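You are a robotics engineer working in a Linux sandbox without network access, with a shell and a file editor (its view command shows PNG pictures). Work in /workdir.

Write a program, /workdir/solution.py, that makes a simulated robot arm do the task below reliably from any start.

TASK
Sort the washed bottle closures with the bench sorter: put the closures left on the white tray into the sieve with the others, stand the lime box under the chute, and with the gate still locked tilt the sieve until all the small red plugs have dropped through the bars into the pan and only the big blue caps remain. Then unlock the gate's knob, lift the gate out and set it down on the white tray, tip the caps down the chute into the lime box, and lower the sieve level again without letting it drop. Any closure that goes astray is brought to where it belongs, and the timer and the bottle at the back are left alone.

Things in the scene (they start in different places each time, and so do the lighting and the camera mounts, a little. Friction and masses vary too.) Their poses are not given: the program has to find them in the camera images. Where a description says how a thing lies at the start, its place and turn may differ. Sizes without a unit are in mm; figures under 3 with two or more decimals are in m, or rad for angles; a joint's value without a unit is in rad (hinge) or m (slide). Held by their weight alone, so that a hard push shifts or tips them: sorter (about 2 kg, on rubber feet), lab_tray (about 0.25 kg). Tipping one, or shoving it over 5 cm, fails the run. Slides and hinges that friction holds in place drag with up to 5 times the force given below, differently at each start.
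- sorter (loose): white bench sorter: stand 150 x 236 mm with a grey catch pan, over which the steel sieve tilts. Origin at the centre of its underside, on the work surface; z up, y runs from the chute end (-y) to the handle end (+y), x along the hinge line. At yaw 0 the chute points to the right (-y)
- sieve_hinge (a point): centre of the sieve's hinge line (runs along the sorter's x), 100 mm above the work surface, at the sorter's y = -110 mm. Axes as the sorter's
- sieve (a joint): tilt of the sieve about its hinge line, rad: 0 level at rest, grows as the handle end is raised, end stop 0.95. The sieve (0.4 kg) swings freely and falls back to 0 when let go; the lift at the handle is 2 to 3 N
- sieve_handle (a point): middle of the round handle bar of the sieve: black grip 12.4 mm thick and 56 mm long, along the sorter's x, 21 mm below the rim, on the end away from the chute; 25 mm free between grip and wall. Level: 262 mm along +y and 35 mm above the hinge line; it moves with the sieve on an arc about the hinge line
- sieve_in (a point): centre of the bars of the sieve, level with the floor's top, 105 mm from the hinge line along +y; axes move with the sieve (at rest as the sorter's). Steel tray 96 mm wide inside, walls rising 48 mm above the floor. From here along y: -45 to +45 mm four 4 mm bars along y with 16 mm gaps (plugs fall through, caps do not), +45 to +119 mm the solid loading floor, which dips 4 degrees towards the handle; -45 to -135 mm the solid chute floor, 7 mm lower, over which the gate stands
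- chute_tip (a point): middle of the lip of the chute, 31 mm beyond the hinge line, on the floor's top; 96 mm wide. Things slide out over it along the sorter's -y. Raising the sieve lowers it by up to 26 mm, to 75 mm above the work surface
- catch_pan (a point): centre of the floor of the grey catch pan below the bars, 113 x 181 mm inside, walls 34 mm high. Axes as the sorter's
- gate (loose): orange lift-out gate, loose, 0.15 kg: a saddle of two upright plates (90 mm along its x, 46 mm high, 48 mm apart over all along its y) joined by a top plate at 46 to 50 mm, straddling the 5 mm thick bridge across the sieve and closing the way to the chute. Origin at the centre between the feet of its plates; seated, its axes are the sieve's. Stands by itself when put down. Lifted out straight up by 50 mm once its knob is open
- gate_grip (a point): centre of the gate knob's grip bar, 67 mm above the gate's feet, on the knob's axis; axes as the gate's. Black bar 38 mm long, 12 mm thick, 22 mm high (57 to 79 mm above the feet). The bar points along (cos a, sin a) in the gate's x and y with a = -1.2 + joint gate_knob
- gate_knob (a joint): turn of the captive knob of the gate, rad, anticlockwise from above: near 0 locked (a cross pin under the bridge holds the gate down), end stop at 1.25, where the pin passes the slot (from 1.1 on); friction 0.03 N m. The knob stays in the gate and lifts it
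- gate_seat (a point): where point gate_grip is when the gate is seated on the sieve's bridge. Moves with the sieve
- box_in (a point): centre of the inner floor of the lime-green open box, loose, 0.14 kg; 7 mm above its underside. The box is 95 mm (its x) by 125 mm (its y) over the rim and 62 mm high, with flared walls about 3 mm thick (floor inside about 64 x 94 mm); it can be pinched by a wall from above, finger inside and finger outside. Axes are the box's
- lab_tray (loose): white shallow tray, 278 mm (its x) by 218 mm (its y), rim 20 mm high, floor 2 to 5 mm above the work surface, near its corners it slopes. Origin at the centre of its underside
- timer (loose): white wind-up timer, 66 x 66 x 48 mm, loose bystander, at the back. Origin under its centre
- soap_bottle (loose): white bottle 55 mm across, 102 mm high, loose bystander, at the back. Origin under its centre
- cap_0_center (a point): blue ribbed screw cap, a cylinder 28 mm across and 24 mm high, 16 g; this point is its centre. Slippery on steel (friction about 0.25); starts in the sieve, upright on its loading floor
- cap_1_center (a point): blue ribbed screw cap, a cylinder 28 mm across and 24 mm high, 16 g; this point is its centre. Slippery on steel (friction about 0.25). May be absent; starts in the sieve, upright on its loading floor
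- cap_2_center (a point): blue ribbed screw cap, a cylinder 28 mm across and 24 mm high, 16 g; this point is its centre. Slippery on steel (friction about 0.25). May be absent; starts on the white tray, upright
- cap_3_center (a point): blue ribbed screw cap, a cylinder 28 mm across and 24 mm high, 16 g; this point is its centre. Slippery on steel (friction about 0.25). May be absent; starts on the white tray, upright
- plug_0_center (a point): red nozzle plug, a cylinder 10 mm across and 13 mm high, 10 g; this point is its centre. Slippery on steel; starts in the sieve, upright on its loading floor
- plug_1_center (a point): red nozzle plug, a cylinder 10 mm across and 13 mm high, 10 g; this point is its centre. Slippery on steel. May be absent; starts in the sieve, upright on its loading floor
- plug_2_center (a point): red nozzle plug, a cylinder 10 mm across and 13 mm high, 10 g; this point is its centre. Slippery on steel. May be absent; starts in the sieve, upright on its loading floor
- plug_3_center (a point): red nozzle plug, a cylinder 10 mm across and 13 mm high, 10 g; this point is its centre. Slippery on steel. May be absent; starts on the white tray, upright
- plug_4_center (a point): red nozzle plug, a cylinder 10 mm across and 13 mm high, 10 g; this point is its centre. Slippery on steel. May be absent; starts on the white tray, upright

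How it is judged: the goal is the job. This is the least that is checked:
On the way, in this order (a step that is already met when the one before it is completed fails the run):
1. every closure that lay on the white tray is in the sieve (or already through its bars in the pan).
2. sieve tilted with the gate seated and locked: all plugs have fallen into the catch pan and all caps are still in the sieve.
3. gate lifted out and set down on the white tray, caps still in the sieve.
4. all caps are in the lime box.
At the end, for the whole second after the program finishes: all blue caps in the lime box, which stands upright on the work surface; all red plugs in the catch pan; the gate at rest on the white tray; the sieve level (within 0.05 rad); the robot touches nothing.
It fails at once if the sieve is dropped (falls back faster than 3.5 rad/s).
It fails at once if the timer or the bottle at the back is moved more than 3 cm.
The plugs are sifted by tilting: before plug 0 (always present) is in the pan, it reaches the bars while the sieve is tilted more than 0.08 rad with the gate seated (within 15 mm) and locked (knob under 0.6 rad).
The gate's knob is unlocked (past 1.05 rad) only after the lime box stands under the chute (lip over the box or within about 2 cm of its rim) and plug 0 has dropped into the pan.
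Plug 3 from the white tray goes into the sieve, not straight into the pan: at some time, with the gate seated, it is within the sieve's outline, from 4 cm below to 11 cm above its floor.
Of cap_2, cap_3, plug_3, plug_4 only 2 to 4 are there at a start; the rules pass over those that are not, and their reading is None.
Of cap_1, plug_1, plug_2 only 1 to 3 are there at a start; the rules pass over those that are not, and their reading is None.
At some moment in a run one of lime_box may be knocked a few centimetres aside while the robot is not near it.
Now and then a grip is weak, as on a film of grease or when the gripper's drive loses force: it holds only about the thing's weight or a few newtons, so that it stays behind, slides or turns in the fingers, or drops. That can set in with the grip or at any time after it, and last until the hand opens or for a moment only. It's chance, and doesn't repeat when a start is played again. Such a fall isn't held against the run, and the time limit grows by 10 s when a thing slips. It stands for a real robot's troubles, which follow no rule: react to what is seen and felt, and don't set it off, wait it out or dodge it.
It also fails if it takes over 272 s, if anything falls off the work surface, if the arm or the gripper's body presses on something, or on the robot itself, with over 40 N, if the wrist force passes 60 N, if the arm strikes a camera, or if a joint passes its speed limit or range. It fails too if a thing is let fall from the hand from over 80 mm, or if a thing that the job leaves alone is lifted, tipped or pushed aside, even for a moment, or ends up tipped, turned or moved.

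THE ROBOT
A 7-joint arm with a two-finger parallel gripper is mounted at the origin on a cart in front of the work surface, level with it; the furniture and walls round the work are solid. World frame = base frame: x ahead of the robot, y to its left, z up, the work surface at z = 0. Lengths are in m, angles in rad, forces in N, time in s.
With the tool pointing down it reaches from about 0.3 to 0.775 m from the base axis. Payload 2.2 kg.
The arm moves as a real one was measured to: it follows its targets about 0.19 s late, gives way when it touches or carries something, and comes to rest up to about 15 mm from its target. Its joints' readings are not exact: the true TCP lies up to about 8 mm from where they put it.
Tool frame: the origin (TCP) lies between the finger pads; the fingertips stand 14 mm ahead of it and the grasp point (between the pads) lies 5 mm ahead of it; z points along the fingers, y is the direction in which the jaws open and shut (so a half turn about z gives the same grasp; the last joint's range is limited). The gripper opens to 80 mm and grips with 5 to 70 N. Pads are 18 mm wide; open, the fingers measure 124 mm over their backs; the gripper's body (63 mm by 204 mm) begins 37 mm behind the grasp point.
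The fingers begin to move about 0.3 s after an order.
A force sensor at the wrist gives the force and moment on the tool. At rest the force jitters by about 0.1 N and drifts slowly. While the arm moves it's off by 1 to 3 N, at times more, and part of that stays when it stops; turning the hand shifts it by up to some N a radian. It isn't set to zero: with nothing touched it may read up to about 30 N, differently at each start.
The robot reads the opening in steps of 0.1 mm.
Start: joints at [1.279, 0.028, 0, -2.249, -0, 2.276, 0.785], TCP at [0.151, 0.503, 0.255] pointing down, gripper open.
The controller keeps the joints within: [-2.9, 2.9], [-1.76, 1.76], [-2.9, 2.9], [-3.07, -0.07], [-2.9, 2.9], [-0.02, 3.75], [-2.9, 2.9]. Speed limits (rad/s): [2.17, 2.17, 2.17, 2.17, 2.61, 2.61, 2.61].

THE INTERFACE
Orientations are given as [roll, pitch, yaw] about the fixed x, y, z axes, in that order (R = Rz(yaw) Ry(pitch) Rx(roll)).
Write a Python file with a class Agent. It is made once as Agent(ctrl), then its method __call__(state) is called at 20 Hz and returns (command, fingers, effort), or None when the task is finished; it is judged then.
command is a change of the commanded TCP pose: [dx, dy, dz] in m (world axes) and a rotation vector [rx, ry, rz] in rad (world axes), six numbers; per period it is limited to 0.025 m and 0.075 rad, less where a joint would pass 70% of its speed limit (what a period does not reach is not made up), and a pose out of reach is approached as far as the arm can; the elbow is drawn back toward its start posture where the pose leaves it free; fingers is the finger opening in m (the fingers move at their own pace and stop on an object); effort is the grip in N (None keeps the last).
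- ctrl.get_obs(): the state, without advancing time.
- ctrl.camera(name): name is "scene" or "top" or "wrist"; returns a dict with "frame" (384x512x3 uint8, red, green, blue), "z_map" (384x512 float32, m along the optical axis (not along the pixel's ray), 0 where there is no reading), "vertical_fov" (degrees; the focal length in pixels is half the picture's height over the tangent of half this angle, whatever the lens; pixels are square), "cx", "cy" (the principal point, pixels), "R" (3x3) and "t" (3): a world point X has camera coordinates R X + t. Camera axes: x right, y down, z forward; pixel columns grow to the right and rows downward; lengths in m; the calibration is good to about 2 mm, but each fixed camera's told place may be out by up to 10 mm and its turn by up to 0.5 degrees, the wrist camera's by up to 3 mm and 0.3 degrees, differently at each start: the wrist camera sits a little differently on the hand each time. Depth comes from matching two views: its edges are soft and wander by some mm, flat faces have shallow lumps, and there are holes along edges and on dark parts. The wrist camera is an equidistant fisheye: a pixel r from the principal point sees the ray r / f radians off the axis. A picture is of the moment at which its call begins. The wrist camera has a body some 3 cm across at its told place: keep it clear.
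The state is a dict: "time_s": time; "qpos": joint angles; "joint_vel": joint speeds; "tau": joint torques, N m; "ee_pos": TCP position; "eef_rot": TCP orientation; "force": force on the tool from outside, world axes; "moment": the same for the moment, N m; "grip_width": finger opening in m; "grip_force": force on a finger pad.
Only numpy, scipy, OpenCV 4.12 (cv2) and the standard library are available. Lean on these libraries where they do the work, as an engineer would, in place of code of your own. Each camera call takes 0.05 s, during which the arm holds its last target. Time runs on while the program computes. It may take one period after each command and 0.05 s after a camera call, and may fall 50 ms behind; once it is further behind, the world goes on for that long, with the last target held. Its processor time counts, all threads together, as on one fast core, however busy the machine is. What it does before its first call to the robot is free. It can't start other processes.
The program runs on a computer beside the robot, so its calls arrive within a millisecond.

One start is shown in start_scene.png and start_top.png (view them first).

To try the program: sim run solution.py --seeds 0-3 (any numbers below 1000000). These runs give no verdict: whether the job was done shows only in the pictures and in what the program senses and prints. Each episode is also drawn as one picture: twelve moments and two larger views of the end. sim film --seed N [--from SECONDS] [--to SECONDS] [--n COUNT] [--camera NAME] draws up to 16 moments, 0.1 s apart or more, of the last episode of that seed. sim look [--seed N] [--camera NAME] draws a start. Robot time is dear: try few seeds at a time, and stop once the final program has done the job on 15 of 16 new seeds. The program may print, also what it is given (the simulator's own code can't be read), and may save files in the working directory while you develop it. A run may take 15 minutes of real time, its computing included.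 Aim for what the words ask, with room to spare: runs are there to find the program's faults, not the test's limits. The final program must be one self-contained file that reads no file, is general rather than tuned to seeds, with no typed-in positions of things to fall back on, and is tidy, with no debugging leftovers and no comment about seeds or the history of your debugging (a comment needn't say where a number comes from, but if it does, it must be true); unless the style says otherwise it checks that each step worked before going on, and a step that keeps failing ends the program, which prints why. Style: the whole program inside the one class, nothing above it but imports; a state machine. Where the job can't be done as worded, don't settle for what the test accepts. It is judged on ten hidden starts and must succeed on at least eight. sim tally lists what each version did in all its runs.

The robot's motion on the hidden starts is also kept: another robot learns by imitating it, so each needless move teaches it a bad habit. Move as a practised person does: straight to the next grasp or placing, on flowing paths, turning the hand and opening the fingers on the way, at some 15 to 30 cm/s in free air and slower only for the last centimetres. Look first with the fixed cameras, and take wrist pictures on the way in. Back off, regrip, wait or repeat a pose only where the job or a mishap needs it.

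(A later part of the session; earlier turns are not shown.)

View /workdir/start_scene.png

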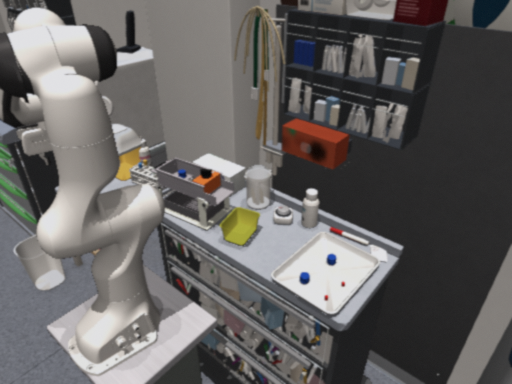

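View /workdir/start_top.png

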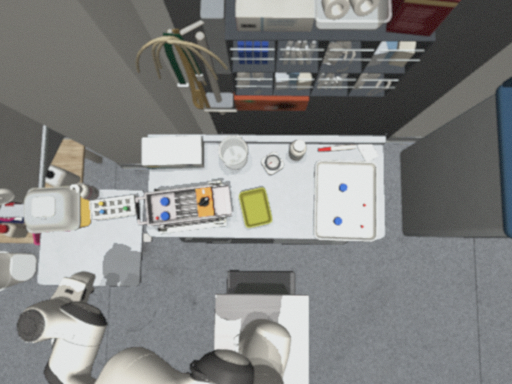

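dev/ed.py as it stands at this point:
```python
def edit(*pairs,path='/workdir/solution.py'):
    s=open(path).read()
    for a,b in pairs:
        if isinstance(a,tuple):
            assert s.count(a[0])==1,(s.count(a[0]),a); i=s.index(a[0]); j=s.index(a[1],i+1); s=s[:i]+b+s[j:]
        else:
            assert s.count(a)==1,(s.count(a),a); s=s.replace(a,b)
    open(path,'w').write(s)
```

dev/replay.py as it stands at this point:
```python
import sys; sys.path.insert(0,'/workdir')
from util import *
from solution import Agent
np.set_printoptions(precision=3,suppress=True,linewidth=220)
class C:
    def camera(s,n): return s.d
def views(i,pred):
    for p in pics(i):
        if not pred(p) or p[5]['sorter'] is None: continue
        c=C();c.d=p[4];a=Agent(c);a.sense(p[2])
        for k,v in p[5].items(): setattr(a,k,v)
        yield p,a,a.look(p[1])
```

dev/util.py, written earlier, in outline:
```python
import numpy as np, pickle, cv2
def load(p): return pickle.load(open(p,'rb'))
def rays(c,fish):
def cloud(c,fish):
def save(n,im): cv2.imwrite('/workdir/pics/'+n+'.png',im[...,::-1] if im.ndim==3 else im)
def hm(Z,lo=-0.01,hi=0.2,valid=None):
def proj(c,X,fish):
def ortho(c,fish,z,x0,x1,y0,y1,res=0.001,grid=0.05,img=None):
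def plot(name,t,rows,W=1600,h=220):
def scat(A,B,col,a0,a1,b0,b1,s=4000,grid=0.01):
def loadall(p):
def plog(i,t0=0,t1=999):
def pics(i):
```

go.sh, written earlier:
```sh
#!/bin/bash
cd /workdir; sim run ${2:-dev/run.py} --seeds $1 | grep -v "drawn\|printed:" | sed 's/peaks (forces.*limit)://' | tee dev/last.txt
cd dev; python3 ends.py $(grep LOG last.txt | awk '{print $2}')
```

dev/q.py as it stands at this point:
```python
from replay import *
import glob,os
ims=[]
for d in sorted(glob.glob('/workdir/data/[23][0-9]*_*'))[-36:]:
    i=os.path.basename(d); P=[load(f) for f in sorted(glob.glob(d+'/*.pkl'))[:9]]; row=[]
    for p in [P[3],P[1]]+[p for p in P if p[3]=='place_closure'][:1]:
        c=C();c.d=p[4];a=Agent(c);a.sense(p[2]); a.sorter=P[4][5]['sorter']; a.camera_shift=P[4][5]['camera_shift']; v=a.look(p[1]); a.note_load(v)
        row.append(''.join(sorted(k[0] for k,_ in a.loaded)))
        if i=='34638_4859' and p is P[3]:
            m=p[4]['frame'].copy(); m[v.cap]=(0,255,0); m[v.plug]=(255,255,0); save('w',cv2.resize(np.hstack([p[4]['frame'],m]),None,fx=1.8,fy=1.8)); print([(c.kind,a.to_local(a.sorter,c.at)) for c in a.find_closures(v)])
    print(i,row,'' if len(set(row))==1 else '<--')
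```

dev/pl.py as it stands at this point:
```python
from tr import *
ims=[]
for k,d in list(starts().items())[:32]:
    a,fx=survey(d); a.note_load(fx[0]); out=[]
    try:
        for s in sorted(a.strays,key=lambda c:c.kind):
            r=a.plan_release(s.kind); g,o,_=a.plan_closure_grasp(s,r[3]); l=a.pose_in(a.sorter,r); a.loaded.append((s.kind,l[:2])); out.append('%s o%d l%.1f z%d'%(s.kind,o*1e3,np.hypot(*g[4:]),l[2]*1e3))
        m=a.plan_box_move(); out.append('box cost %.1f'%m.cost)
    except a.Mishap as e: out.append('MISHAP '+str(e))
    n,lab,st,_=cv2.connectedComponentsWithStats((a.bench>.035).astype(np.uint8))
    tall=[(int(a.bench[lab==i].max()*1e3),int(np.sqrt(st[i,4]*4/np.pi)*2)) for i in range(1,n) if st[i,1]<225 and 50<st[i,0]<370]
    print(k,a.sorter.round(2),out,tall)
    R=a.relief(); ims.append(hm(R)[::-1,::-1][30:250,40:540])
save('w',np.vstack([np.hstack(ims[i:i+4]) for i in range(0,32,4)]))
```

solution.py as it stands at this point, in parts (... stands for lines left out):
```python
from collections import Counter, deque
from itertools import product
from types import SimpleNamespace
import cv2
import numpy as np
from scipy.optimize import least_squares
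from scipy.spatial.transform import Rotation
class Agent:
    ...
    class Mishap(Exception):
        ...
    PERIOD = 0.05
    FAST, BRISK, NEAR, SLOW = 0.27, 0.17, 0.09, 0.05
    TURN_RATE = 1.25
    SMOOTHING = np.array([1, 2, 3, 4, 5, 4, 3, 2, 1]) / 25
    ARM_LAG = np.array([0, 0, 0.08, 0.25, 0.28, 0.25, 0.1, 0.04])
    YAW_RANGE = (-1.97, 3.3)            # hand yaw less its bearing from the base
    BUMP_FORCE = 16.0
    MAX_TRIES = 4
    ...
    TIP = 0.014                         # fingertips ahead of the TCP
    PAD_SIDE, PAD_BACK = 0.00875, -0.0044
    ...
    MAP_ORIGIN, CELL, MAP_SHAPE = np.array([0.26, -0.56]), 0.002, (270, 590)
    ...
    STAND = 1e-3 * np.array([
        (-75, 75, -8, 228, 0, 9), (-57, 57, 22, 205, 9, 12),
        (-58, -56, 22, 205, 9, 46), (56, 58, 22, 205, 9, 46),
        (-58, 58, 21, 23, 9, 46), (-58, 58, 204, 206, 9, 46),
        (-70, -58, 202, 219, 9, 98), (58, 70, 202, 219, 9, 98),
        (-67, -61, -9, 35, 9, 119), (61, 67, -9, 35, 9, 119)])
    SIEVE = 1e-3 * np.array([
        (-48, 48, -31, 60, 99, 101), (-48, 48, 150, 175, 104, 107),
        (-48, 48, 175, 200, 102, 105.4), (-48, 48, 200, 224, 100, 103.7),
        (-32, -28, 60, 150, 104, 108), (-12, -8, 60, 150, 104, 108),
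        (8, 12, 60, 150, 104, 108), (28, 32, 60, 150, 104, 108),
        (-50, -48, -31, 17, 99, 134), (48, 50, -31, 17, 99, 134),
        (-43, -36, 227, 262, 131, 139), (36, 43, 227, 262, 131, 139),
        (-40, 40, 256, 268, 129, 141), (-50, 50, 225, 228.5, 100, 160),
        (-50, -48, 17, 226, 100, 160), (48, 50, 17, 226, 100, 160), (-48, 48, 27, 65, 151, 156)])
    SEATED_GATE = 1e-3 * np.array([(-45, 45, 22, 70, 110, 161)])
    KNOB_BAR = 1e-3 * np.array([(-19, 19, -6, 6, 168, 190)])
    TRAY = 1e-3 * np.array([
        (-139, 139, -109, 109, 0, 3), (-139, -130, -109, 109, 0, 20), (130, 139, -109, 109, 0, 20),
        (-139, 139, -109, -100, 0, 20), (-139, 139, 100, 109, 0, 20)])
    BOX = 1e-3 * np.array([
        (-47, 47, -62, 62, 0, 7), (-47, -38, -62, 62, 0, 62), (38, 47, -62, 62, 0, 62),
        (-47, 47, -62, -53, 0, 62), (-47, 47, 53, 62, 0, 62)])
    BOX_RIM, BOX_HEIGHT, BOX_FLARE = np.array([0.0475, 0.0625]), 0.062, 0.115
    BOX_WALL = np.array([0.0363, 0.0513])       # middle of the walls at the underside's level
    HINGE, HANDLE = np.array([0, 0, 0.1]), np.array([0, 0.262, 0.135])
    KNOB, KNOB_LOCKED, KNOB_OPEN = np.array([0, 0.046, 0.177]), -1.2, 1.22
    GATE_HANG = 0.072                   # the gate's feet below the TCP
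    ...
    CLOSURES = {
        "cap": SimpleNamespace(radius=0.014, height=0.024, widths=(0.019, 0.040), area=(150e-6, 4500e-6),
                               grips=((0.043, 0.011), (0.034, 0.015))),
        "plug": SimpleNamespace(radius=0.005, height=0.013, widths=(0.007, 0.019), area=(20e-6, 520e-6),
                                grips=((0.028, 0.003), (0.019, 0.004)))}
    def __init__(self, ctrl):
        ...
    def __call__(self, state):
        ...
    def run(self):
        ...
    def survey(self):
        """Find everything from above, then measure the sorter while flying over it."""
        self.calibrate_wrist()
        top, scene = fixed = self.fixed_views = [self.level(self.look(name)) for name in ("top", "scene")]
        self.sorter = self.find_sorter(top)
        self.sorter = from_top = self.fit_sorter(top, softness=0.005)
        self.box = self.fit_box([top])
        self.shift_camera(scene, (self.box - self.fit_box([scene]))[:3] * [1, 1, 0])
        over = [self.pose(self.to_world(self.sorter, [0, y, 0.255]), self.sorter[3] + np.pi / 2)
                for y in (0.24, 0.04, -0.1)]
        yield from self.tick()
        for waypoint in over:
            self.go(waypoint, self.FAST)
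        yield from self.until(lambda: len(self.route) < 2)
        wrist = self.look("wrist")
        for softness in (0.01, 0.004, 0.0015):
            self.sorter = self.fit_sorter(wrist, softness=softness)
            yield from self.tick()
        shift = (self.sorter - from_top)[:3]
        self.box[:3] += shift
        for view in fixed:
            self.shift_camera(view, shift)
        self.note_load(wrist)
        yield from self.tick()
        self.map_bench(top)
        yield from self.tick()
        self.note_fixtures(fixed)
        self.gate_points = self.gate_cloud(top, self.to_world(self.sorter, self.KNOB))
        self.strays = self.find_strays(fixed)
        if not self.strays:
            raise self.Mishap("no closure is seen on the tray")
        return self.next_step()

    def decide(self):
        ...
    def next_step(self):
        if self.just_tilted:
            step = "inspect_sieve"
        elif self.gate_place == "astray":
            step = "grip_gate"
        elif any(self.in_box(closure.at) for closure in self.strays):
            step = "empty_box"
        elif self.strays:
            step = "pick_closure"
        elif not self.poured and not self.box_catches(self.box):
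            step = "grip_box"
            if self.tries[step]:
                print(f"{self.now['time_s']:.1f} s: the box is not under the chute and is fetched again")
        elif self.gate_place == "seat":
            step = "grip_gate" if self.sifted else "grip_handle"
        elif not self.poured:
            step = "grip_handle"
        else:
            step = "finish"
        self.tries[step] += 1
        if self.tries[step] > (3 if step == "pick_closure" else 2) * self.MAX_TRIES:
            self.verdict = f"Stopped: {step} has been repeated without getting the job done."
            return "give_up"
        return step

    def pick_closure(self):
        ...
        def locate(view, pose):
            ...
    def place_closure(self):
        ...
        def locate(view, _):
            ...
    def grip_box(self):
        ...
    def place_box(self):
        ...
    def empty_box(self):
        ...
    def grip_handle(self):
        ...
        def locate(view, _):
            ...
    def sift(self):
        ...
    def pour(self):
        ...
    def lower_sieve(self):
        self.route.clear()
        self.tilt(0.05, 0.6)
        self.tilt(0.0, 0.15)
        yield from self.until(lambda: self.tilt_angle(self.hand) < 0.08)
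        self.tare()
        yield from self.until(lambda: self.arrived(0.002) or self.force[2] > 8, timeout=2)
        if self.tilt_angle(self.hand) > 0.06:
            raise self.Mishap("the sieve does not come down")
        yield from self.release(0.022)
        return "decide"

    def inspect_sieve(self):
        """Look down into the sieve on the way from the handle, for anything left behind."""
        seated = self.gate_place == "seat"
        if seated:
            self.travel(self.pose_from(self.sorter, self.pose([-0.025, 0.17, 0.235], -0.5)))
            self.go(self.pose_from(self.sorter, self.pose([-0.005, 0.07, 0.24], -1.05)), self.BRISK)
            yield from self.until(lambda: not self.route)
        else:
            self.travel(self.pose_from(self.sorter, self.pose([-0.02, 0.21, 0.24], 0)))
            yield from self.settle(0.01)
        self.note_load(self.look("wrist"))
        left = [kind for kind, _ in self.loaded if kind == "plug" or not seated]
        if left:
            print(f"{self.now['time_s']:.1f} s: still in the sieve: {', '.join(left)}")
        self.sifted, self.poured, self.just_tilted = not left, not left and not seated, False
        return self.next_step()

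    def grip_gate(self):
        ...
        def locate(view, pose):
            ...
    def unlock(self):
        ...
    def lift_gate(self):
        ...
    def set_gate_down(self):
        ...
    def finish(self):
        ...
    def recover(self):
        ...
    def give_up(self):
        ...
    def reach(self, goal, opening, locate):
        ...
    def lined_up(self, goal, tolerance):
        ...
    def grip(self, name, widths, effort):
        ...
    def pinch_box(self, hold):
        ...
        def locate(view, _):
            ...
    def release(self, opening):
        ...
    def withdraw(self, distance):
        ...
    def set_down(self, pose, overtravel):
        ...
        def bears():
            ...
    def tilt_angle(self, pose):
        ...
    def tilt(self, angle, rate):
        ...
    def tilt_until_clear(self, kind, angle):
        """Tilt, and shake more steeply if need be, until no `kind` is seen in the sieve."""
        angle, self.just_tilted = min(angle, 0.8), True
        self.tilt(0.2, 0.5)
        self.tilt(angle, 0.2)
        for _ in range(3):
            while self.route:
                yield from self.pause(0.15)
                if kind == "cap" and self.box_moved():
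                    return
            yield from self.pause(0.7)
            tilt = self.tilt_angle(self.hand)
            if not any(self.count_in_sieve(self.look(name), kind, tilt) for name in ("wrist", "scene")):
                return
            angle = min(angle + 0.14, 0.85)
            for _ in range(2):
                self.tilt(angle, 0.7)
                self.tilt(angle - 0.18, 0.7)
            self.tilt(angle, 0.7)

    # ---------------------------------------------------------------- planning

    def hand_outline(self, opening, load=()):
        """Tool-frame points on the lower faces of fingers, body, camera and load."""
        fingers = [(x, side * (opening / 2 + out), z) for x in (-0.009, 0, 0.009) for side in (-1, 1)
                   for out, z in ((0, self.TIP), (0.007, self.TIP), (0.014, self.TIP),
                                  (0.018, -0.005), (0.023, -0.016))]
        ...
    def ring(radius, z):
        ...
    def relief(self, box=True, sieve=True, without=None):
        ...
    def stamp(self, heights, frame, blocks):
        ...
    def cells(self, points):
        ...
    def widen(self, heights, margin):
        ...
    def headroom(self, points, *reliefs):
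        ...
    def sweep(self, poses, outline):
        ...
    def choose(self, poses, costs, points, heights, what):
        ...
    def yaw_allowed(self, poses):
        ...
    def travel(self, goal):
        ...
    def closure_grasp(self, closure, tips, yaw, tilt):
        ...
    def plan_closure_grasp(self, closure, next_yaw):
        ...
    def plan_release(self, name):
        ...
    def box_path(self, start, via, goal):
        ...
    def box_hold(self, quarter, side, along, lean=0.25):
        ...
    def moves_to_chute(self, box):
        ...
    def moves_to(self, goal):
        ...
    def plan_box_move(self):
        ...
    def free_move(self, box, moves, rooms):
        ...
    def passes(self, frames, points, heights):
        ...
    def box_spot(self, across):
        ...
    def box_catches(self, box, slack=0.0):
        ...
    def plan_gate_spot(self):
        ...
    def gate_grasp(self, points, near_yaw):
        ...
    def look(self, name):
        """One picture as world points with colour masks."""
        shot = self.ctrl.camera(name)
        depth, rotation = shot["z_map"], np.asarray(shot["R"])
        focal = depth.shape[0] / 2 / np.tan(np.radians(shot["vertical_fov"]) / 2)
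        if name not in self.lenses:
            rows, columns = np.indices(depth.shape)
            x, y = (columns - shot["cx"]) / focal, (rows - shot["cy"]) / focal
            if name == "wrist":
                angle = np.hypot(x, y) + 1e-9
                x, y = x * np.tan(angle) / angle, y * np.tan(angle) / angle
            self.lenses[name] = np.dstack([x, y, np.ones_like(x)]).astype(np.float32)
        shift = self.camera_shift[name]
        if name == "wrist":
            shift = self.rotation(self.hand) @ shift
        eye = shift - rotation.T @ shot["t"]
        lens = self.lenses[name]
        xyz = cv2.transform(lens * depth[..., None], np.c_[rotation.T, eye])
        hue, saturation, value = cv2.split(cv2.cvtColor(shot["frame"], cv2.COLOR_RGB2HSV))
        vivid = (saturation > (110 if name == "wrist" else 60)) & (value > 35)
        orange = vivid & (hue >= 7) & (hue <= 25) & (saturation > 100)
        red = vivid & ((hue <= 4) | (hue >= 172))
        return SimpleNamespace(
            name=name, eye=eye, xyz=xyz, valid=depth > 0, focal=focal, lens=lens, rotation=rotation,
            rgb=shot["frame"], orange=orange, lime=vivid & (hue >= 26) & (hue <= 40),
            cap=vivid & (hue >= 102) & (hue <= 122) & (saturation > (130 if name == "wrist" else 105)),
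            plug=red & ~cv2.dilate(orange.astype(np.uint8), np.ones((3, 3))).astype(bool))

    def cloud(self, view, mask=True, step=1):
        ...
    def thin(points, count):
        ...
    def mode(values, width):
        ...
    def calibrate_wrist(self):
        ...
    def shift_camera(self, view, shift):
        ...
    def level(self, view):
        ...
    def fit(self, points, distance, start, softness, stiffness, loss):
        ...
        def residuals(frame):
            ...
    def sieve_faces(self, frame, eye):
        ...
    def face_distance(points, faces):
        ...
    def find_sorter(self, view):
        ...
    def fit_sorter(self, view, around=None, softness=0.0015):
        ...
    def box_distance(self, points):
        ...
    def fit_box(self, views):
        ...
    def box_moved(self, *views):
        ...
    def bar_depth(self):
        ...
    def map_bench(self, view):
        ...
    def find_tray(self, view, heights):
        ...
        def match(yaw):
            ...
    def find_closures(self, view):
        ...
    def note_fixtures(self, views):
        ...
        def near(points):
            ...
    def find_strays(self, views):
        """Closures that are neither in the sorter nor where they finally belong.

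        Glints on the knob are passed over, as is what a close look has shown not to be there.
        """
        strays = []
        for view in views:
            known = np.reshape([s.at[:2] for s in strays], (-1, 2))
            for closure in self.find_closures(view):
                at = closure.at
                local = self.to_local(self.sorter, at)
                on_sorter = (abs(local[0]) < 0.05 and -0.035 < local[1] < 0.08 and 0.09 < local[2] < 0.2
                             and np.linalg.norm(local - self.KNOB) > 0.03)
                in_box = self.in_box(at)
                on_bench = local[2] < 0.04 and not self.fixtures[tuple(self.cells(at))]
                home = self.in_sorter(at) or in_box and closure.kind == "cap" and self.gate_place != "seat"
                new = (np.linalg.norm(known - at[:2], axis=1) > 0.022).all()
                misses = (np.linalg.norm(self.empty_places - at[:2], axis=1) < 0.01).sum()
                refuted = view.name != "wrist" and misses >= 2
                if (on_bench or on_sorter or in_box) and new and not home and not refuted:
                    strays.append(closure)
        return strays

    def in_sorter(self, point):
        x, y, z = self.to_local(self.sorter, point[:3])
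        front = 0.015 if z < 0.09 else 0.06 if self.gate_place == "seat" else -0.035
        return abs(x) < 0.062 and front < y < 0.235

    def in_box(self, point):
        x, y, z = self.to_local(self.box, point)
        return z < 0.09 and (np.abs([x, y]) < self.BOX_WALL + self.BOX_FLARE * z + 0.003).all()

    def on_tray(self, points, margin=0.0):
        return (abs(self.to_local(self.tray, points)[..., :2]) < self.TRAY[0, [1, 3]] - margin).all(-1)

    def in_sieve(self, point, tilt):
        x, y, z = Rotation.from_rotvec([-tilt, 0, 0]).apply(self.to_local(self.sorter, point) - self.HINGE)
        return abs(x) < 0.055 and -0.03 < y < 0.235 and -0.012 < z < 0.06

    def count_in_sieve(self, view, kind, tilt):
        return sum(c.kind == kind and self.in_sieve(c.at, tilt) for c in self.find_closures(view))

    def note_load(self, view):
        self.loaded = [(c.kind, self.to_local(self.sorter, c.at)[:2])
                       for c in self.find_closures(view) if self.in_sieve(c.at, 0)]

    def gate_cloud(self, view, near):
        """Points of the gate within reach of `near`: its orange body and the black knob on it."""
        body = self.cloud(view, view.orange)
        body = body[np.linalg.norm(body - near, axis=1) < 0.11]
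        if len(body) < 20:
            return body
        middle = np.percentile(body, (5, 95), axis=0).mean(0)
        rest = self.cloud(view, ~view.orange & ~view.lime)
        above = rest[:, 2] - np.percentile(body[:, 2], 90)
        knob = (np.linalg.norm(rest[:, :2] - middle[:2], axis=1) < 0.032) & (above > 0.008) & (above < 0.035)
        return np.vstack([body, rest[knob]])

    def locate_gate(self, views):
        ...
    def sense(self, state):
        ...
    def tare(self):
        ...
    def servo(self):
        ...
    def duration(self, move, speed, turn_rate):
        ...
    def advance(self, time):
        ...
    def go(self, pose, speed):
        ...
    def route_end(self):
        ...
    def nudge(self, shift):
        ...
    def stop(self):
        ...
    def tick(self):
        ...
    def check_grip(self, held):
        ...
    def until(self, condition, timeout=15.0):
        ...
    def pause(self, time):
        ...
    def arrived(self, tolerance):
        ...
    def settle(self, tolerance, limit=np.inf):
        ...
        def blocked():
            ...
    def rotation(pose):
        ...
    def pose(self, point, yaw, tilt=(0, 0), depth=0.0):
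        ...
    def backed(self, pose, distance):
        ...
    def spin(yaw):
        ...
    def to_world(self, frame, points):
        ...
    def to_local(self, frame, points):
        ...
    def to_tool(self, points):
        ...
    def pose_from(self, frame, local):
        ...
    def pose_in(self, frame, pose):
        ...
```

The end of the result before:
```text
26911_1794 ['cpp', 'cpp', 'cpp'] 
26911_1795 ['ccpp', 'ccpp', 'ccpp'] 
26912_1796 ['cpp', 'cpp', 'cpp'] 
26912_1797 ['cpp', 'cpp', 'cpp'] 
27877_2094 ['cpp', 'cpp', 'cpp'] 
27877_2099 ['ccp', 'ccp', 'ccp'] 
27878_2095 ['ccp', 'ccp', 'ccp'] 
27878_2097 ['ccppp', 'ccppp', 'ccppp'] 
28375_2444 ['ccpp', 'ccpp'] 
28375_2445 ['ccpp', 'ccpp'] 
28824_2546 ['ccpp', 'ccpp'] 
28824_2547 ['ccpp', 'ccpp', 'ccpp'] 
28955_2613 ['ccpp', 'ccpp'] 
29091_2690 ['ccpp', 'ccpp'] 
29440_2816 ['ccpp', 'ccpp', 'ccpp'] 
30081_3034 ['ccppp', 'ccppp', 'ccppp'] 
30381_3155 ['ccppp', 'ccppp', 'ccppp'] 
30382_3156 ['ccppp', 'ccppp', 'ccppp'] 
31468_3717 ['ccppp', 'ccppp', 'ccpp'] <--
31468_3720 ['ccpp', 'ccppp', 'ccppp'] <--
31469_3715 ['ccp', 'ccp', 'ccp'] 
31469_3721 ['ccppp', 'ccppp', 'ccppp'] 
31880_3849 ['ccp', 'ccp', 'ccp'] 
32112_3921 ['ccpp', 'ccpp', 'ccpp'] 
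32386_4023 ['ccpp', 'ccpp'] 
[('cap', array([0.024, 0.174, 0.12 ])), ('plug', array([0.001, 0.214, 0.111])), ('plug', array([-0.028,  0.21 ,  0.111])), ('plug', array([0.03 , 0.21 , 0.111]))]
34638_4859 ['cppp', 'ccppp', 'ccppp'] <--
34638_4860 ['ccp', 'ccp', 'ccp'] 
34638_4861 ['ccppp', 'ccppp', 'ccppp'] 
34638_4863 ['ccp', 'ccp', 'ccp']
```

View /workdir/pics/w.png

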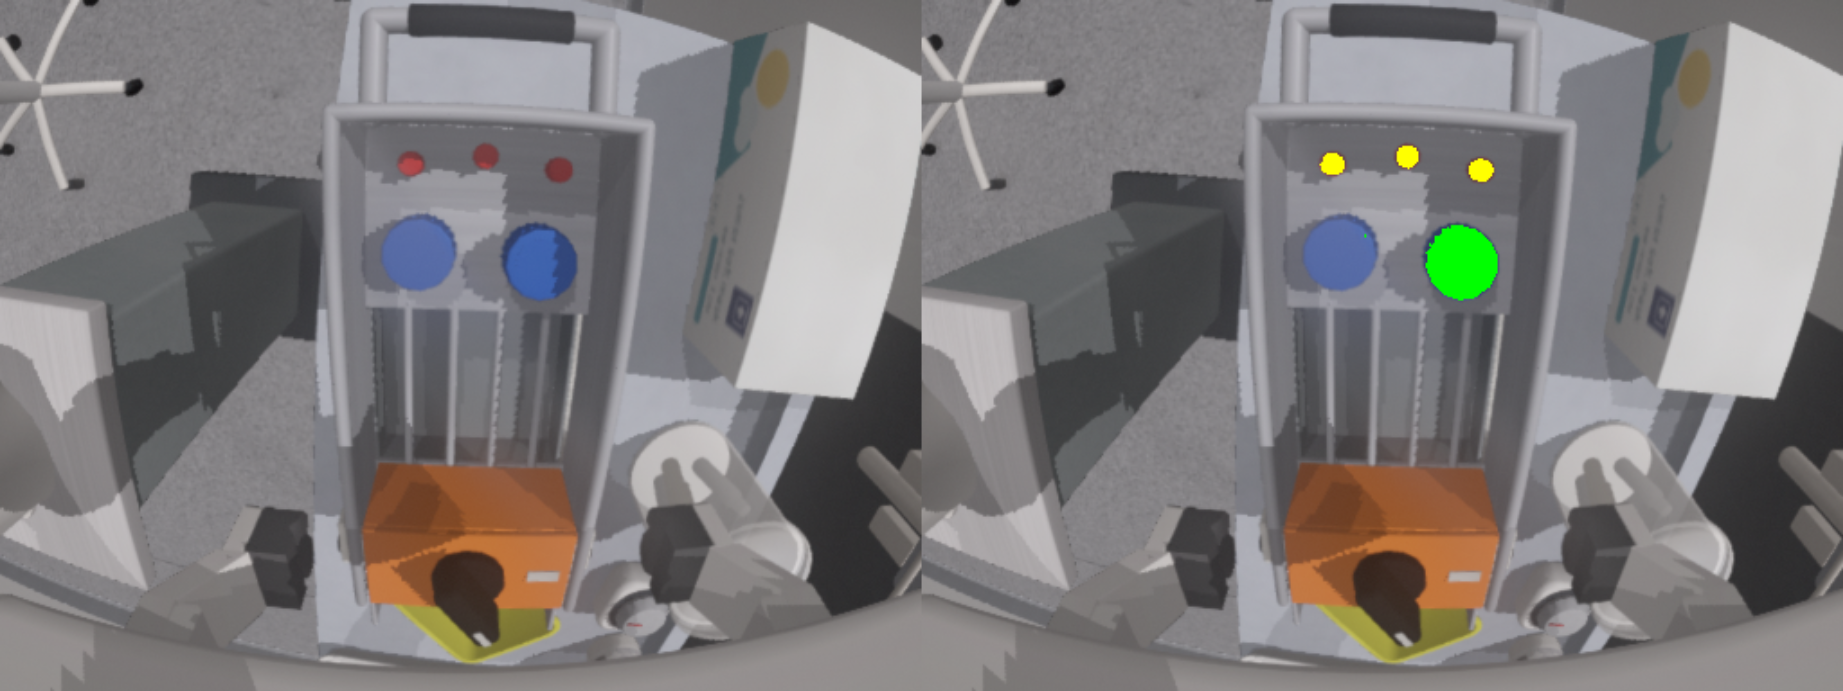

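```bash
cd /workdir/dev; cp ../solution.py old_sol.py; python3 - <<'E'
from ed import edit
edit(
("""(saturation > (110 if name == "wrist" else 60))""","""(saturation > (80 if name == "wrist" else 60))"""),
("""(saturation > (130 if name == "wrist" else 105))""","""(saturation > (90 if name == "wrist" else 105))"""),
("""        self.note_load(wrist)
        yield from self.tick()
""","""        self.note_load([wrist, top])
        yield from self.tick()
"""),
("""self.note_load(self.look("wrist"))""","""self.note_load([self.look("wrist")])"""),
(("    def note_load","    def gate_cloud"),'''    def note_load(self, views):
        """List what lies in the level sieve; later views only add what earlier ones have missed."""
        self.loaded = []
        for view in views:
            seen = [(c.kind, self.to_local(self.sorter, c.at)[:2])
                    for c in self.find_closures(view) if self.in_sieve(c.at, 0)]
            self.loaded += [(kind, at) for kind, at in seen
                            if all(np.linalg.norm(at - known) > 0.016 for _, known in self.loaded)]

'''),
('''"""Tilt, and shake more steeply if need be, until no `kind` is seen in the sieve."""''',
 '''"""Tilt, and rock down and up more steeply if need be, until no `kind` is seen in the sieve."""'''),
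(("        for _ in range(3):\n            while self.route:","    # ---------------------------------------------------------------- planning"),
'''        for attempt in range(3):
            if attempt:
                self.tilt(0.12, 0.8)
                self.tilt(min(angle + 0.12 * attempt, 0.82), 0.8)
            while self.route:
                yield from self.pause(0.15)
                if kind == "cap" and self.box_moved():
                    return
            yield from self.pause(0.7)
            tilt = self.tilt_angle(self.hand)
            if not any(self.count_in_sieve(self.look(name), kind, tilt) for name in ("wrist", "scene")):
                return

'''),
("""        yield from self.until(lambda: self.arrived(0.002) or self.force[2] > 8, timeout=2)
""","""        yield from self.until(lambda: self.tilt_angle(self.hand) < 0.008 or self.force[2] > 8, timeout=2)
"""),
("""        if self.tilt_angle(self.hand) > 0.06:
            raise self.Mishap("the sieve does not come down")
""","""        if self.tilt_angle(self.hand) > 0.06:
            raise self.Mishap("the sieve does not come down")
        self.stop()
"""),
)
E
sed -i 's/a.note_load(fx\[0\])/a.note_load(fx[:1])/' *.py
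cat > cmp.py <<'E'
from replay import *
import glob,os,old_sol
ims=[];n=0
for d in sorted(glob.glob('/workdir/data/[23][0-9]*_*'))[-29:]:
    i=os.path.basename(d)
    for p,a,v in views(i,lambda p:p[1]=='wrist'):
        o=old_sol.Agent(a.ctrl);o.sense(p[2])
        for k,x in p[5].items(): setattr(o,k,x)
        A=a.find_closures(v);O=o.find_closures(o.look('wrist'));n+=1
        for tag,X,Y in(('new',A,O),('lost',O,A)):
          for c in X:
            if any(c.kind==e.kind and np.linalg.norm(c.at-e.at)<.006 for e in Y): continue
            l=a.to_local(a.sorter,c.at); tool=a.to_tool(c.at)
            rel=(abs(l[0])<.06 and -.04<l[1]<.24 and l[2]>.085 and np.linalg.norm(l-a.KNOB)>.03) or (l[2]<.04 and .33<c.at[0]<.62 and -.43<c.at[1]<.4 and not a.in_sorter(c.at))
            if rel and np.linalg.norm(tool)>.02:
                u=proj(p[4],c.at,1).astype(int); im=cv2.copyMakeBorder(p[4]['frame'],60,60,60,60,0)[u[1]:u[1]+120,u[0]:u[0]+120].copy()
                if im.shape!=(120,120,3): continue
                cv2.circle(im,(60,60),3,(0,255,0),-1); cv2.putText(im,tag+' '+c.kind,(0,10),0,.4,(255,255,0));cv2.putText(im,p[3][:9]+' '+i[-4:],(0,116),0,.4,(255,255,0)); ims.append(im)
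print(n,len(ims)); ims=ims[:192]
while len(ims)%16: ims.append(ims[0]*0)
save('w',np.vstack([np.hstack(ims[i:i+16]) for i in range(0,len(ims),16)]))
E
OPENBLAS_NUM_THREADS=1 python3 cmp.py
```

View /workdir/pics/w.png

```text
1117 283
```

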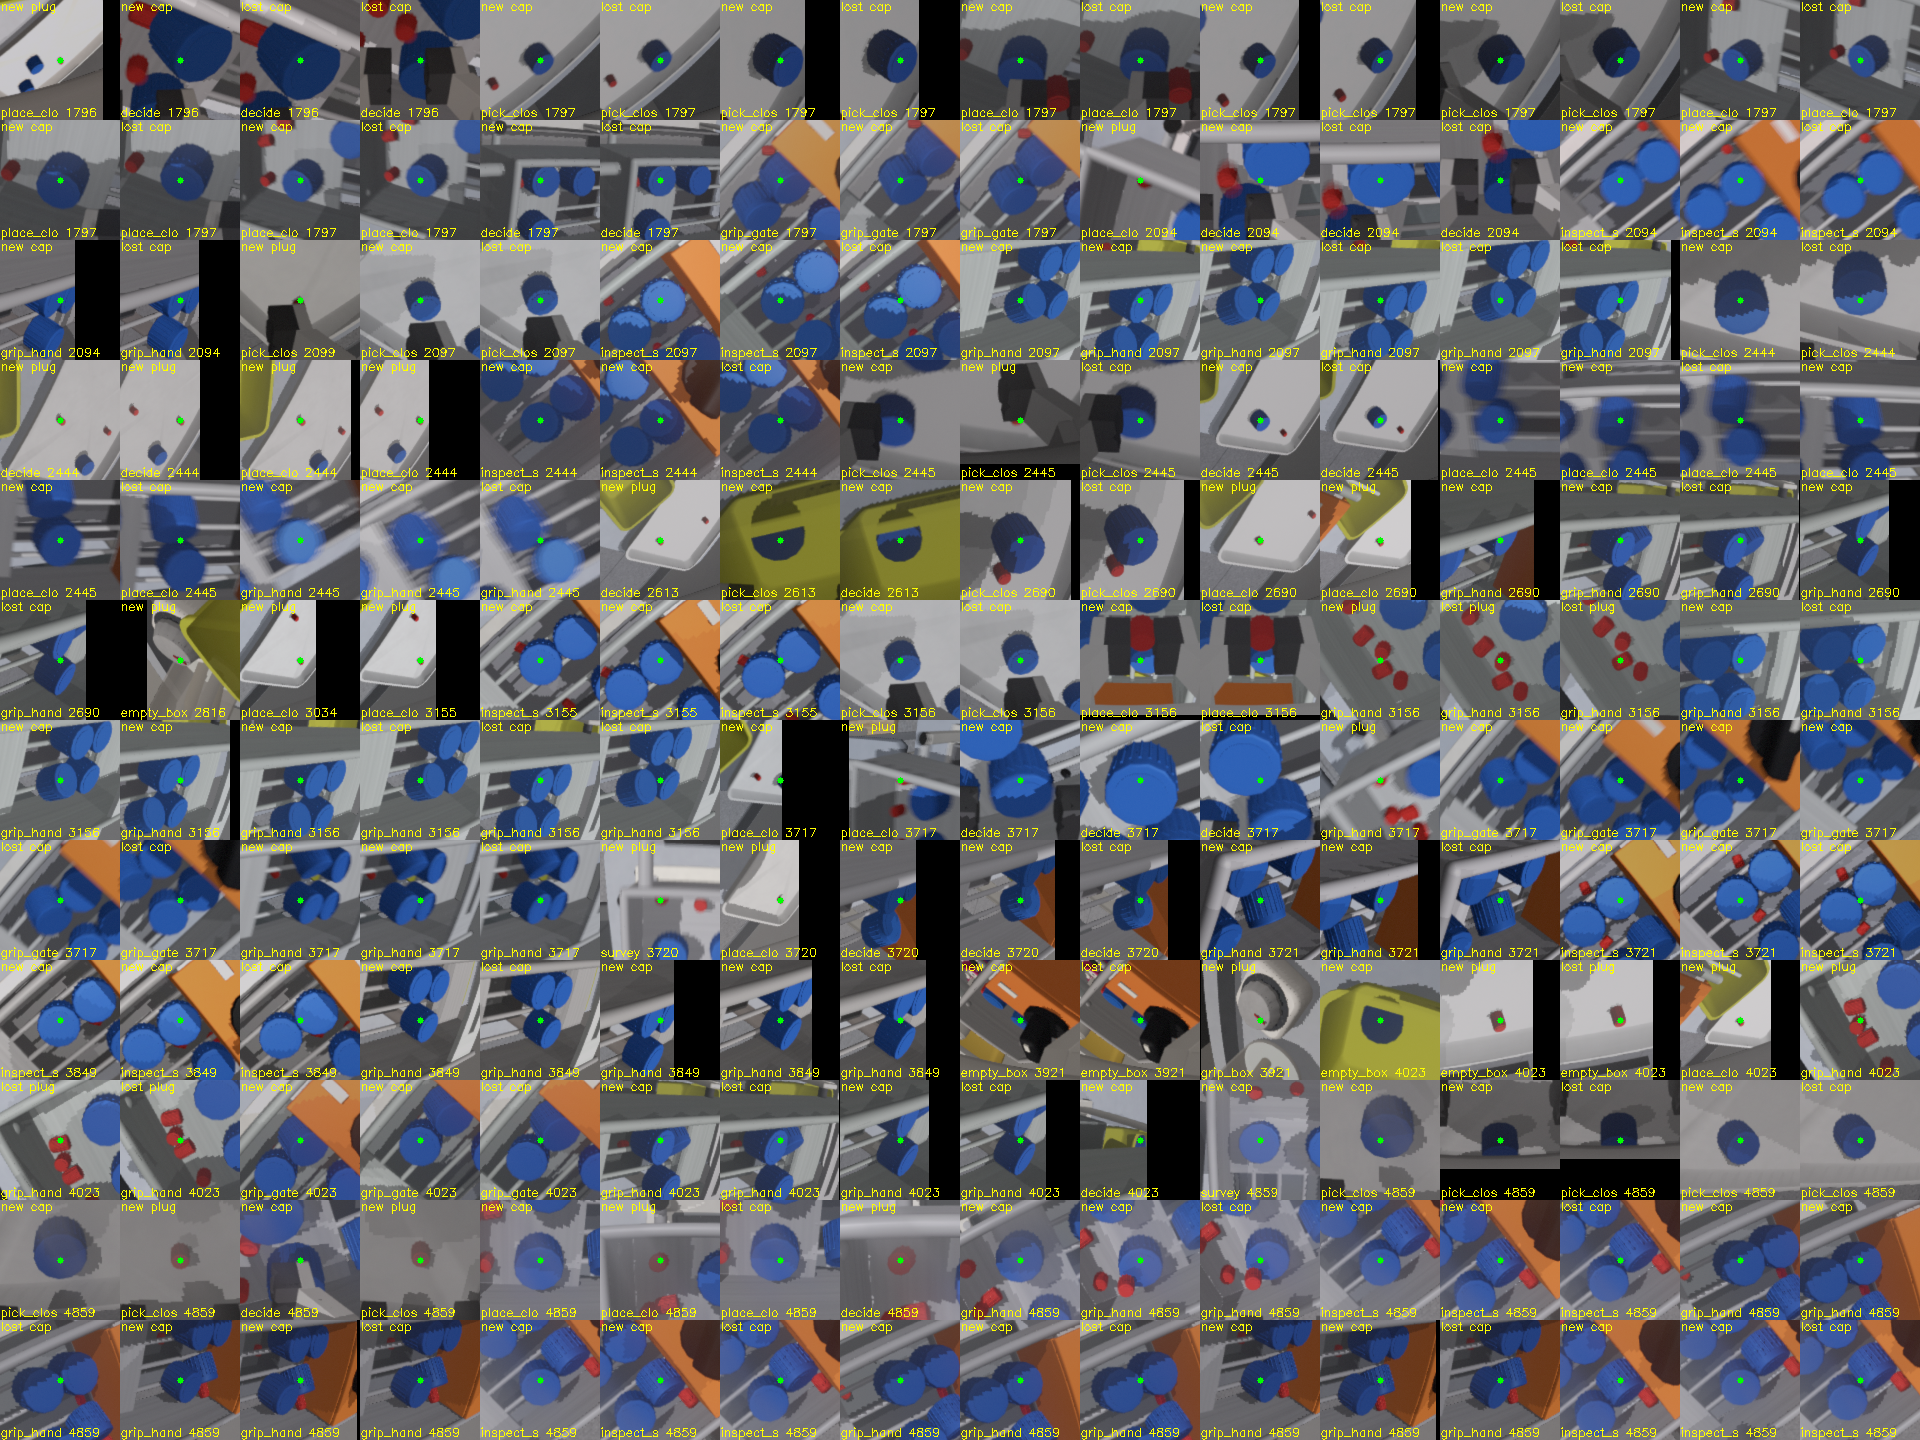

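```bash
cd /workdir/dev; python3 - <<'E'
from ed import edit
edit(
("""            raise self.Mishap("the sieve does not come down")
        self.stop()
""","""            raise self.Mishap("the sieve does not come down")
"""),
("""    def in_box(self, point):
        x, y, z = self.to_local(self.box, point)
        return z < 0.09 and (np.abs([x, y]) < self.BOX_WALL + self.BOX_FLARE * z + 0.003).all()
""","""    def in_box(self, closure):
        x, y, z = self.to_local(self.box, closure.at)
        reach = self.BOX_WALL + self.BOX_FLARE * z + 0.7 * self.CLOSURES[closure.kind].radius
        return z < 0.09 and (np.abs([x, y]) < reach).all()
"""),
("any(self.in_box(closure.at) for closure in self.strays)","any(map(self.in_box, self.strays))"),
("in_box = self.in_box(at)","in_box = self.in_box(closure)"))
E
cat run.py > f3.py; cat >> f3.py <<'E'
Logged=Agent
class Agent(Logged):
    forced=2
    def count_in_sieve(s,v,k,t):
        n=super().count_in_sieve(v,k,t)
        if k=='plug' and s.forced: s.forced-=1; print('forced rock',round(t,2)); return 1
        return n
E
./go.sh 301 dev/f3.py; python3 -c "
from util import *
plog(open('last.txt').read().split('LOG ')[1].split()[0],46,68)"
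```

View /workdir/pics/e.png

View /workdir/pics/p.png

```text
seed 301: ran (85.12 s, 0.17 s of it while the program computed)
   {'wrist_N': 7.98, 'joint_speed': 0.48}
    LOG 35411_5049
    6.0 s, place_closure: the grip on the cap is weak
    6.3 s, recover: the cap slipped out of the fingers
    forced rock 0.54
    forced rock 0.67
    Done: the sieve is empty and level, the gate is on the tray, and no closure is seen astray.
    survey@0.0 pick_closure@2.6 place_closure@5.7 recover@6.0 recover@6.3 pick_closure@7.9 place_closure@10.5 pick_closure@14.7 place_closure@19.9 pick_closure@24.2 place_closure@28.6 pick_closure@33.2 place_closure@37.8 grip_box@42.5 place_box@46.8 grip_handle@49.7 sift@53.5 lower_sieve@60.4 inspect_sieve@63.1 grip_gate@64.3 unlock@66.6 lift_gate@68.1 set_gate_down@69.1 grip_handle@72.6 pour@77.1 lower_sieve@79.8 inspect_sieve@82.0 finish@82.9
1 run
```

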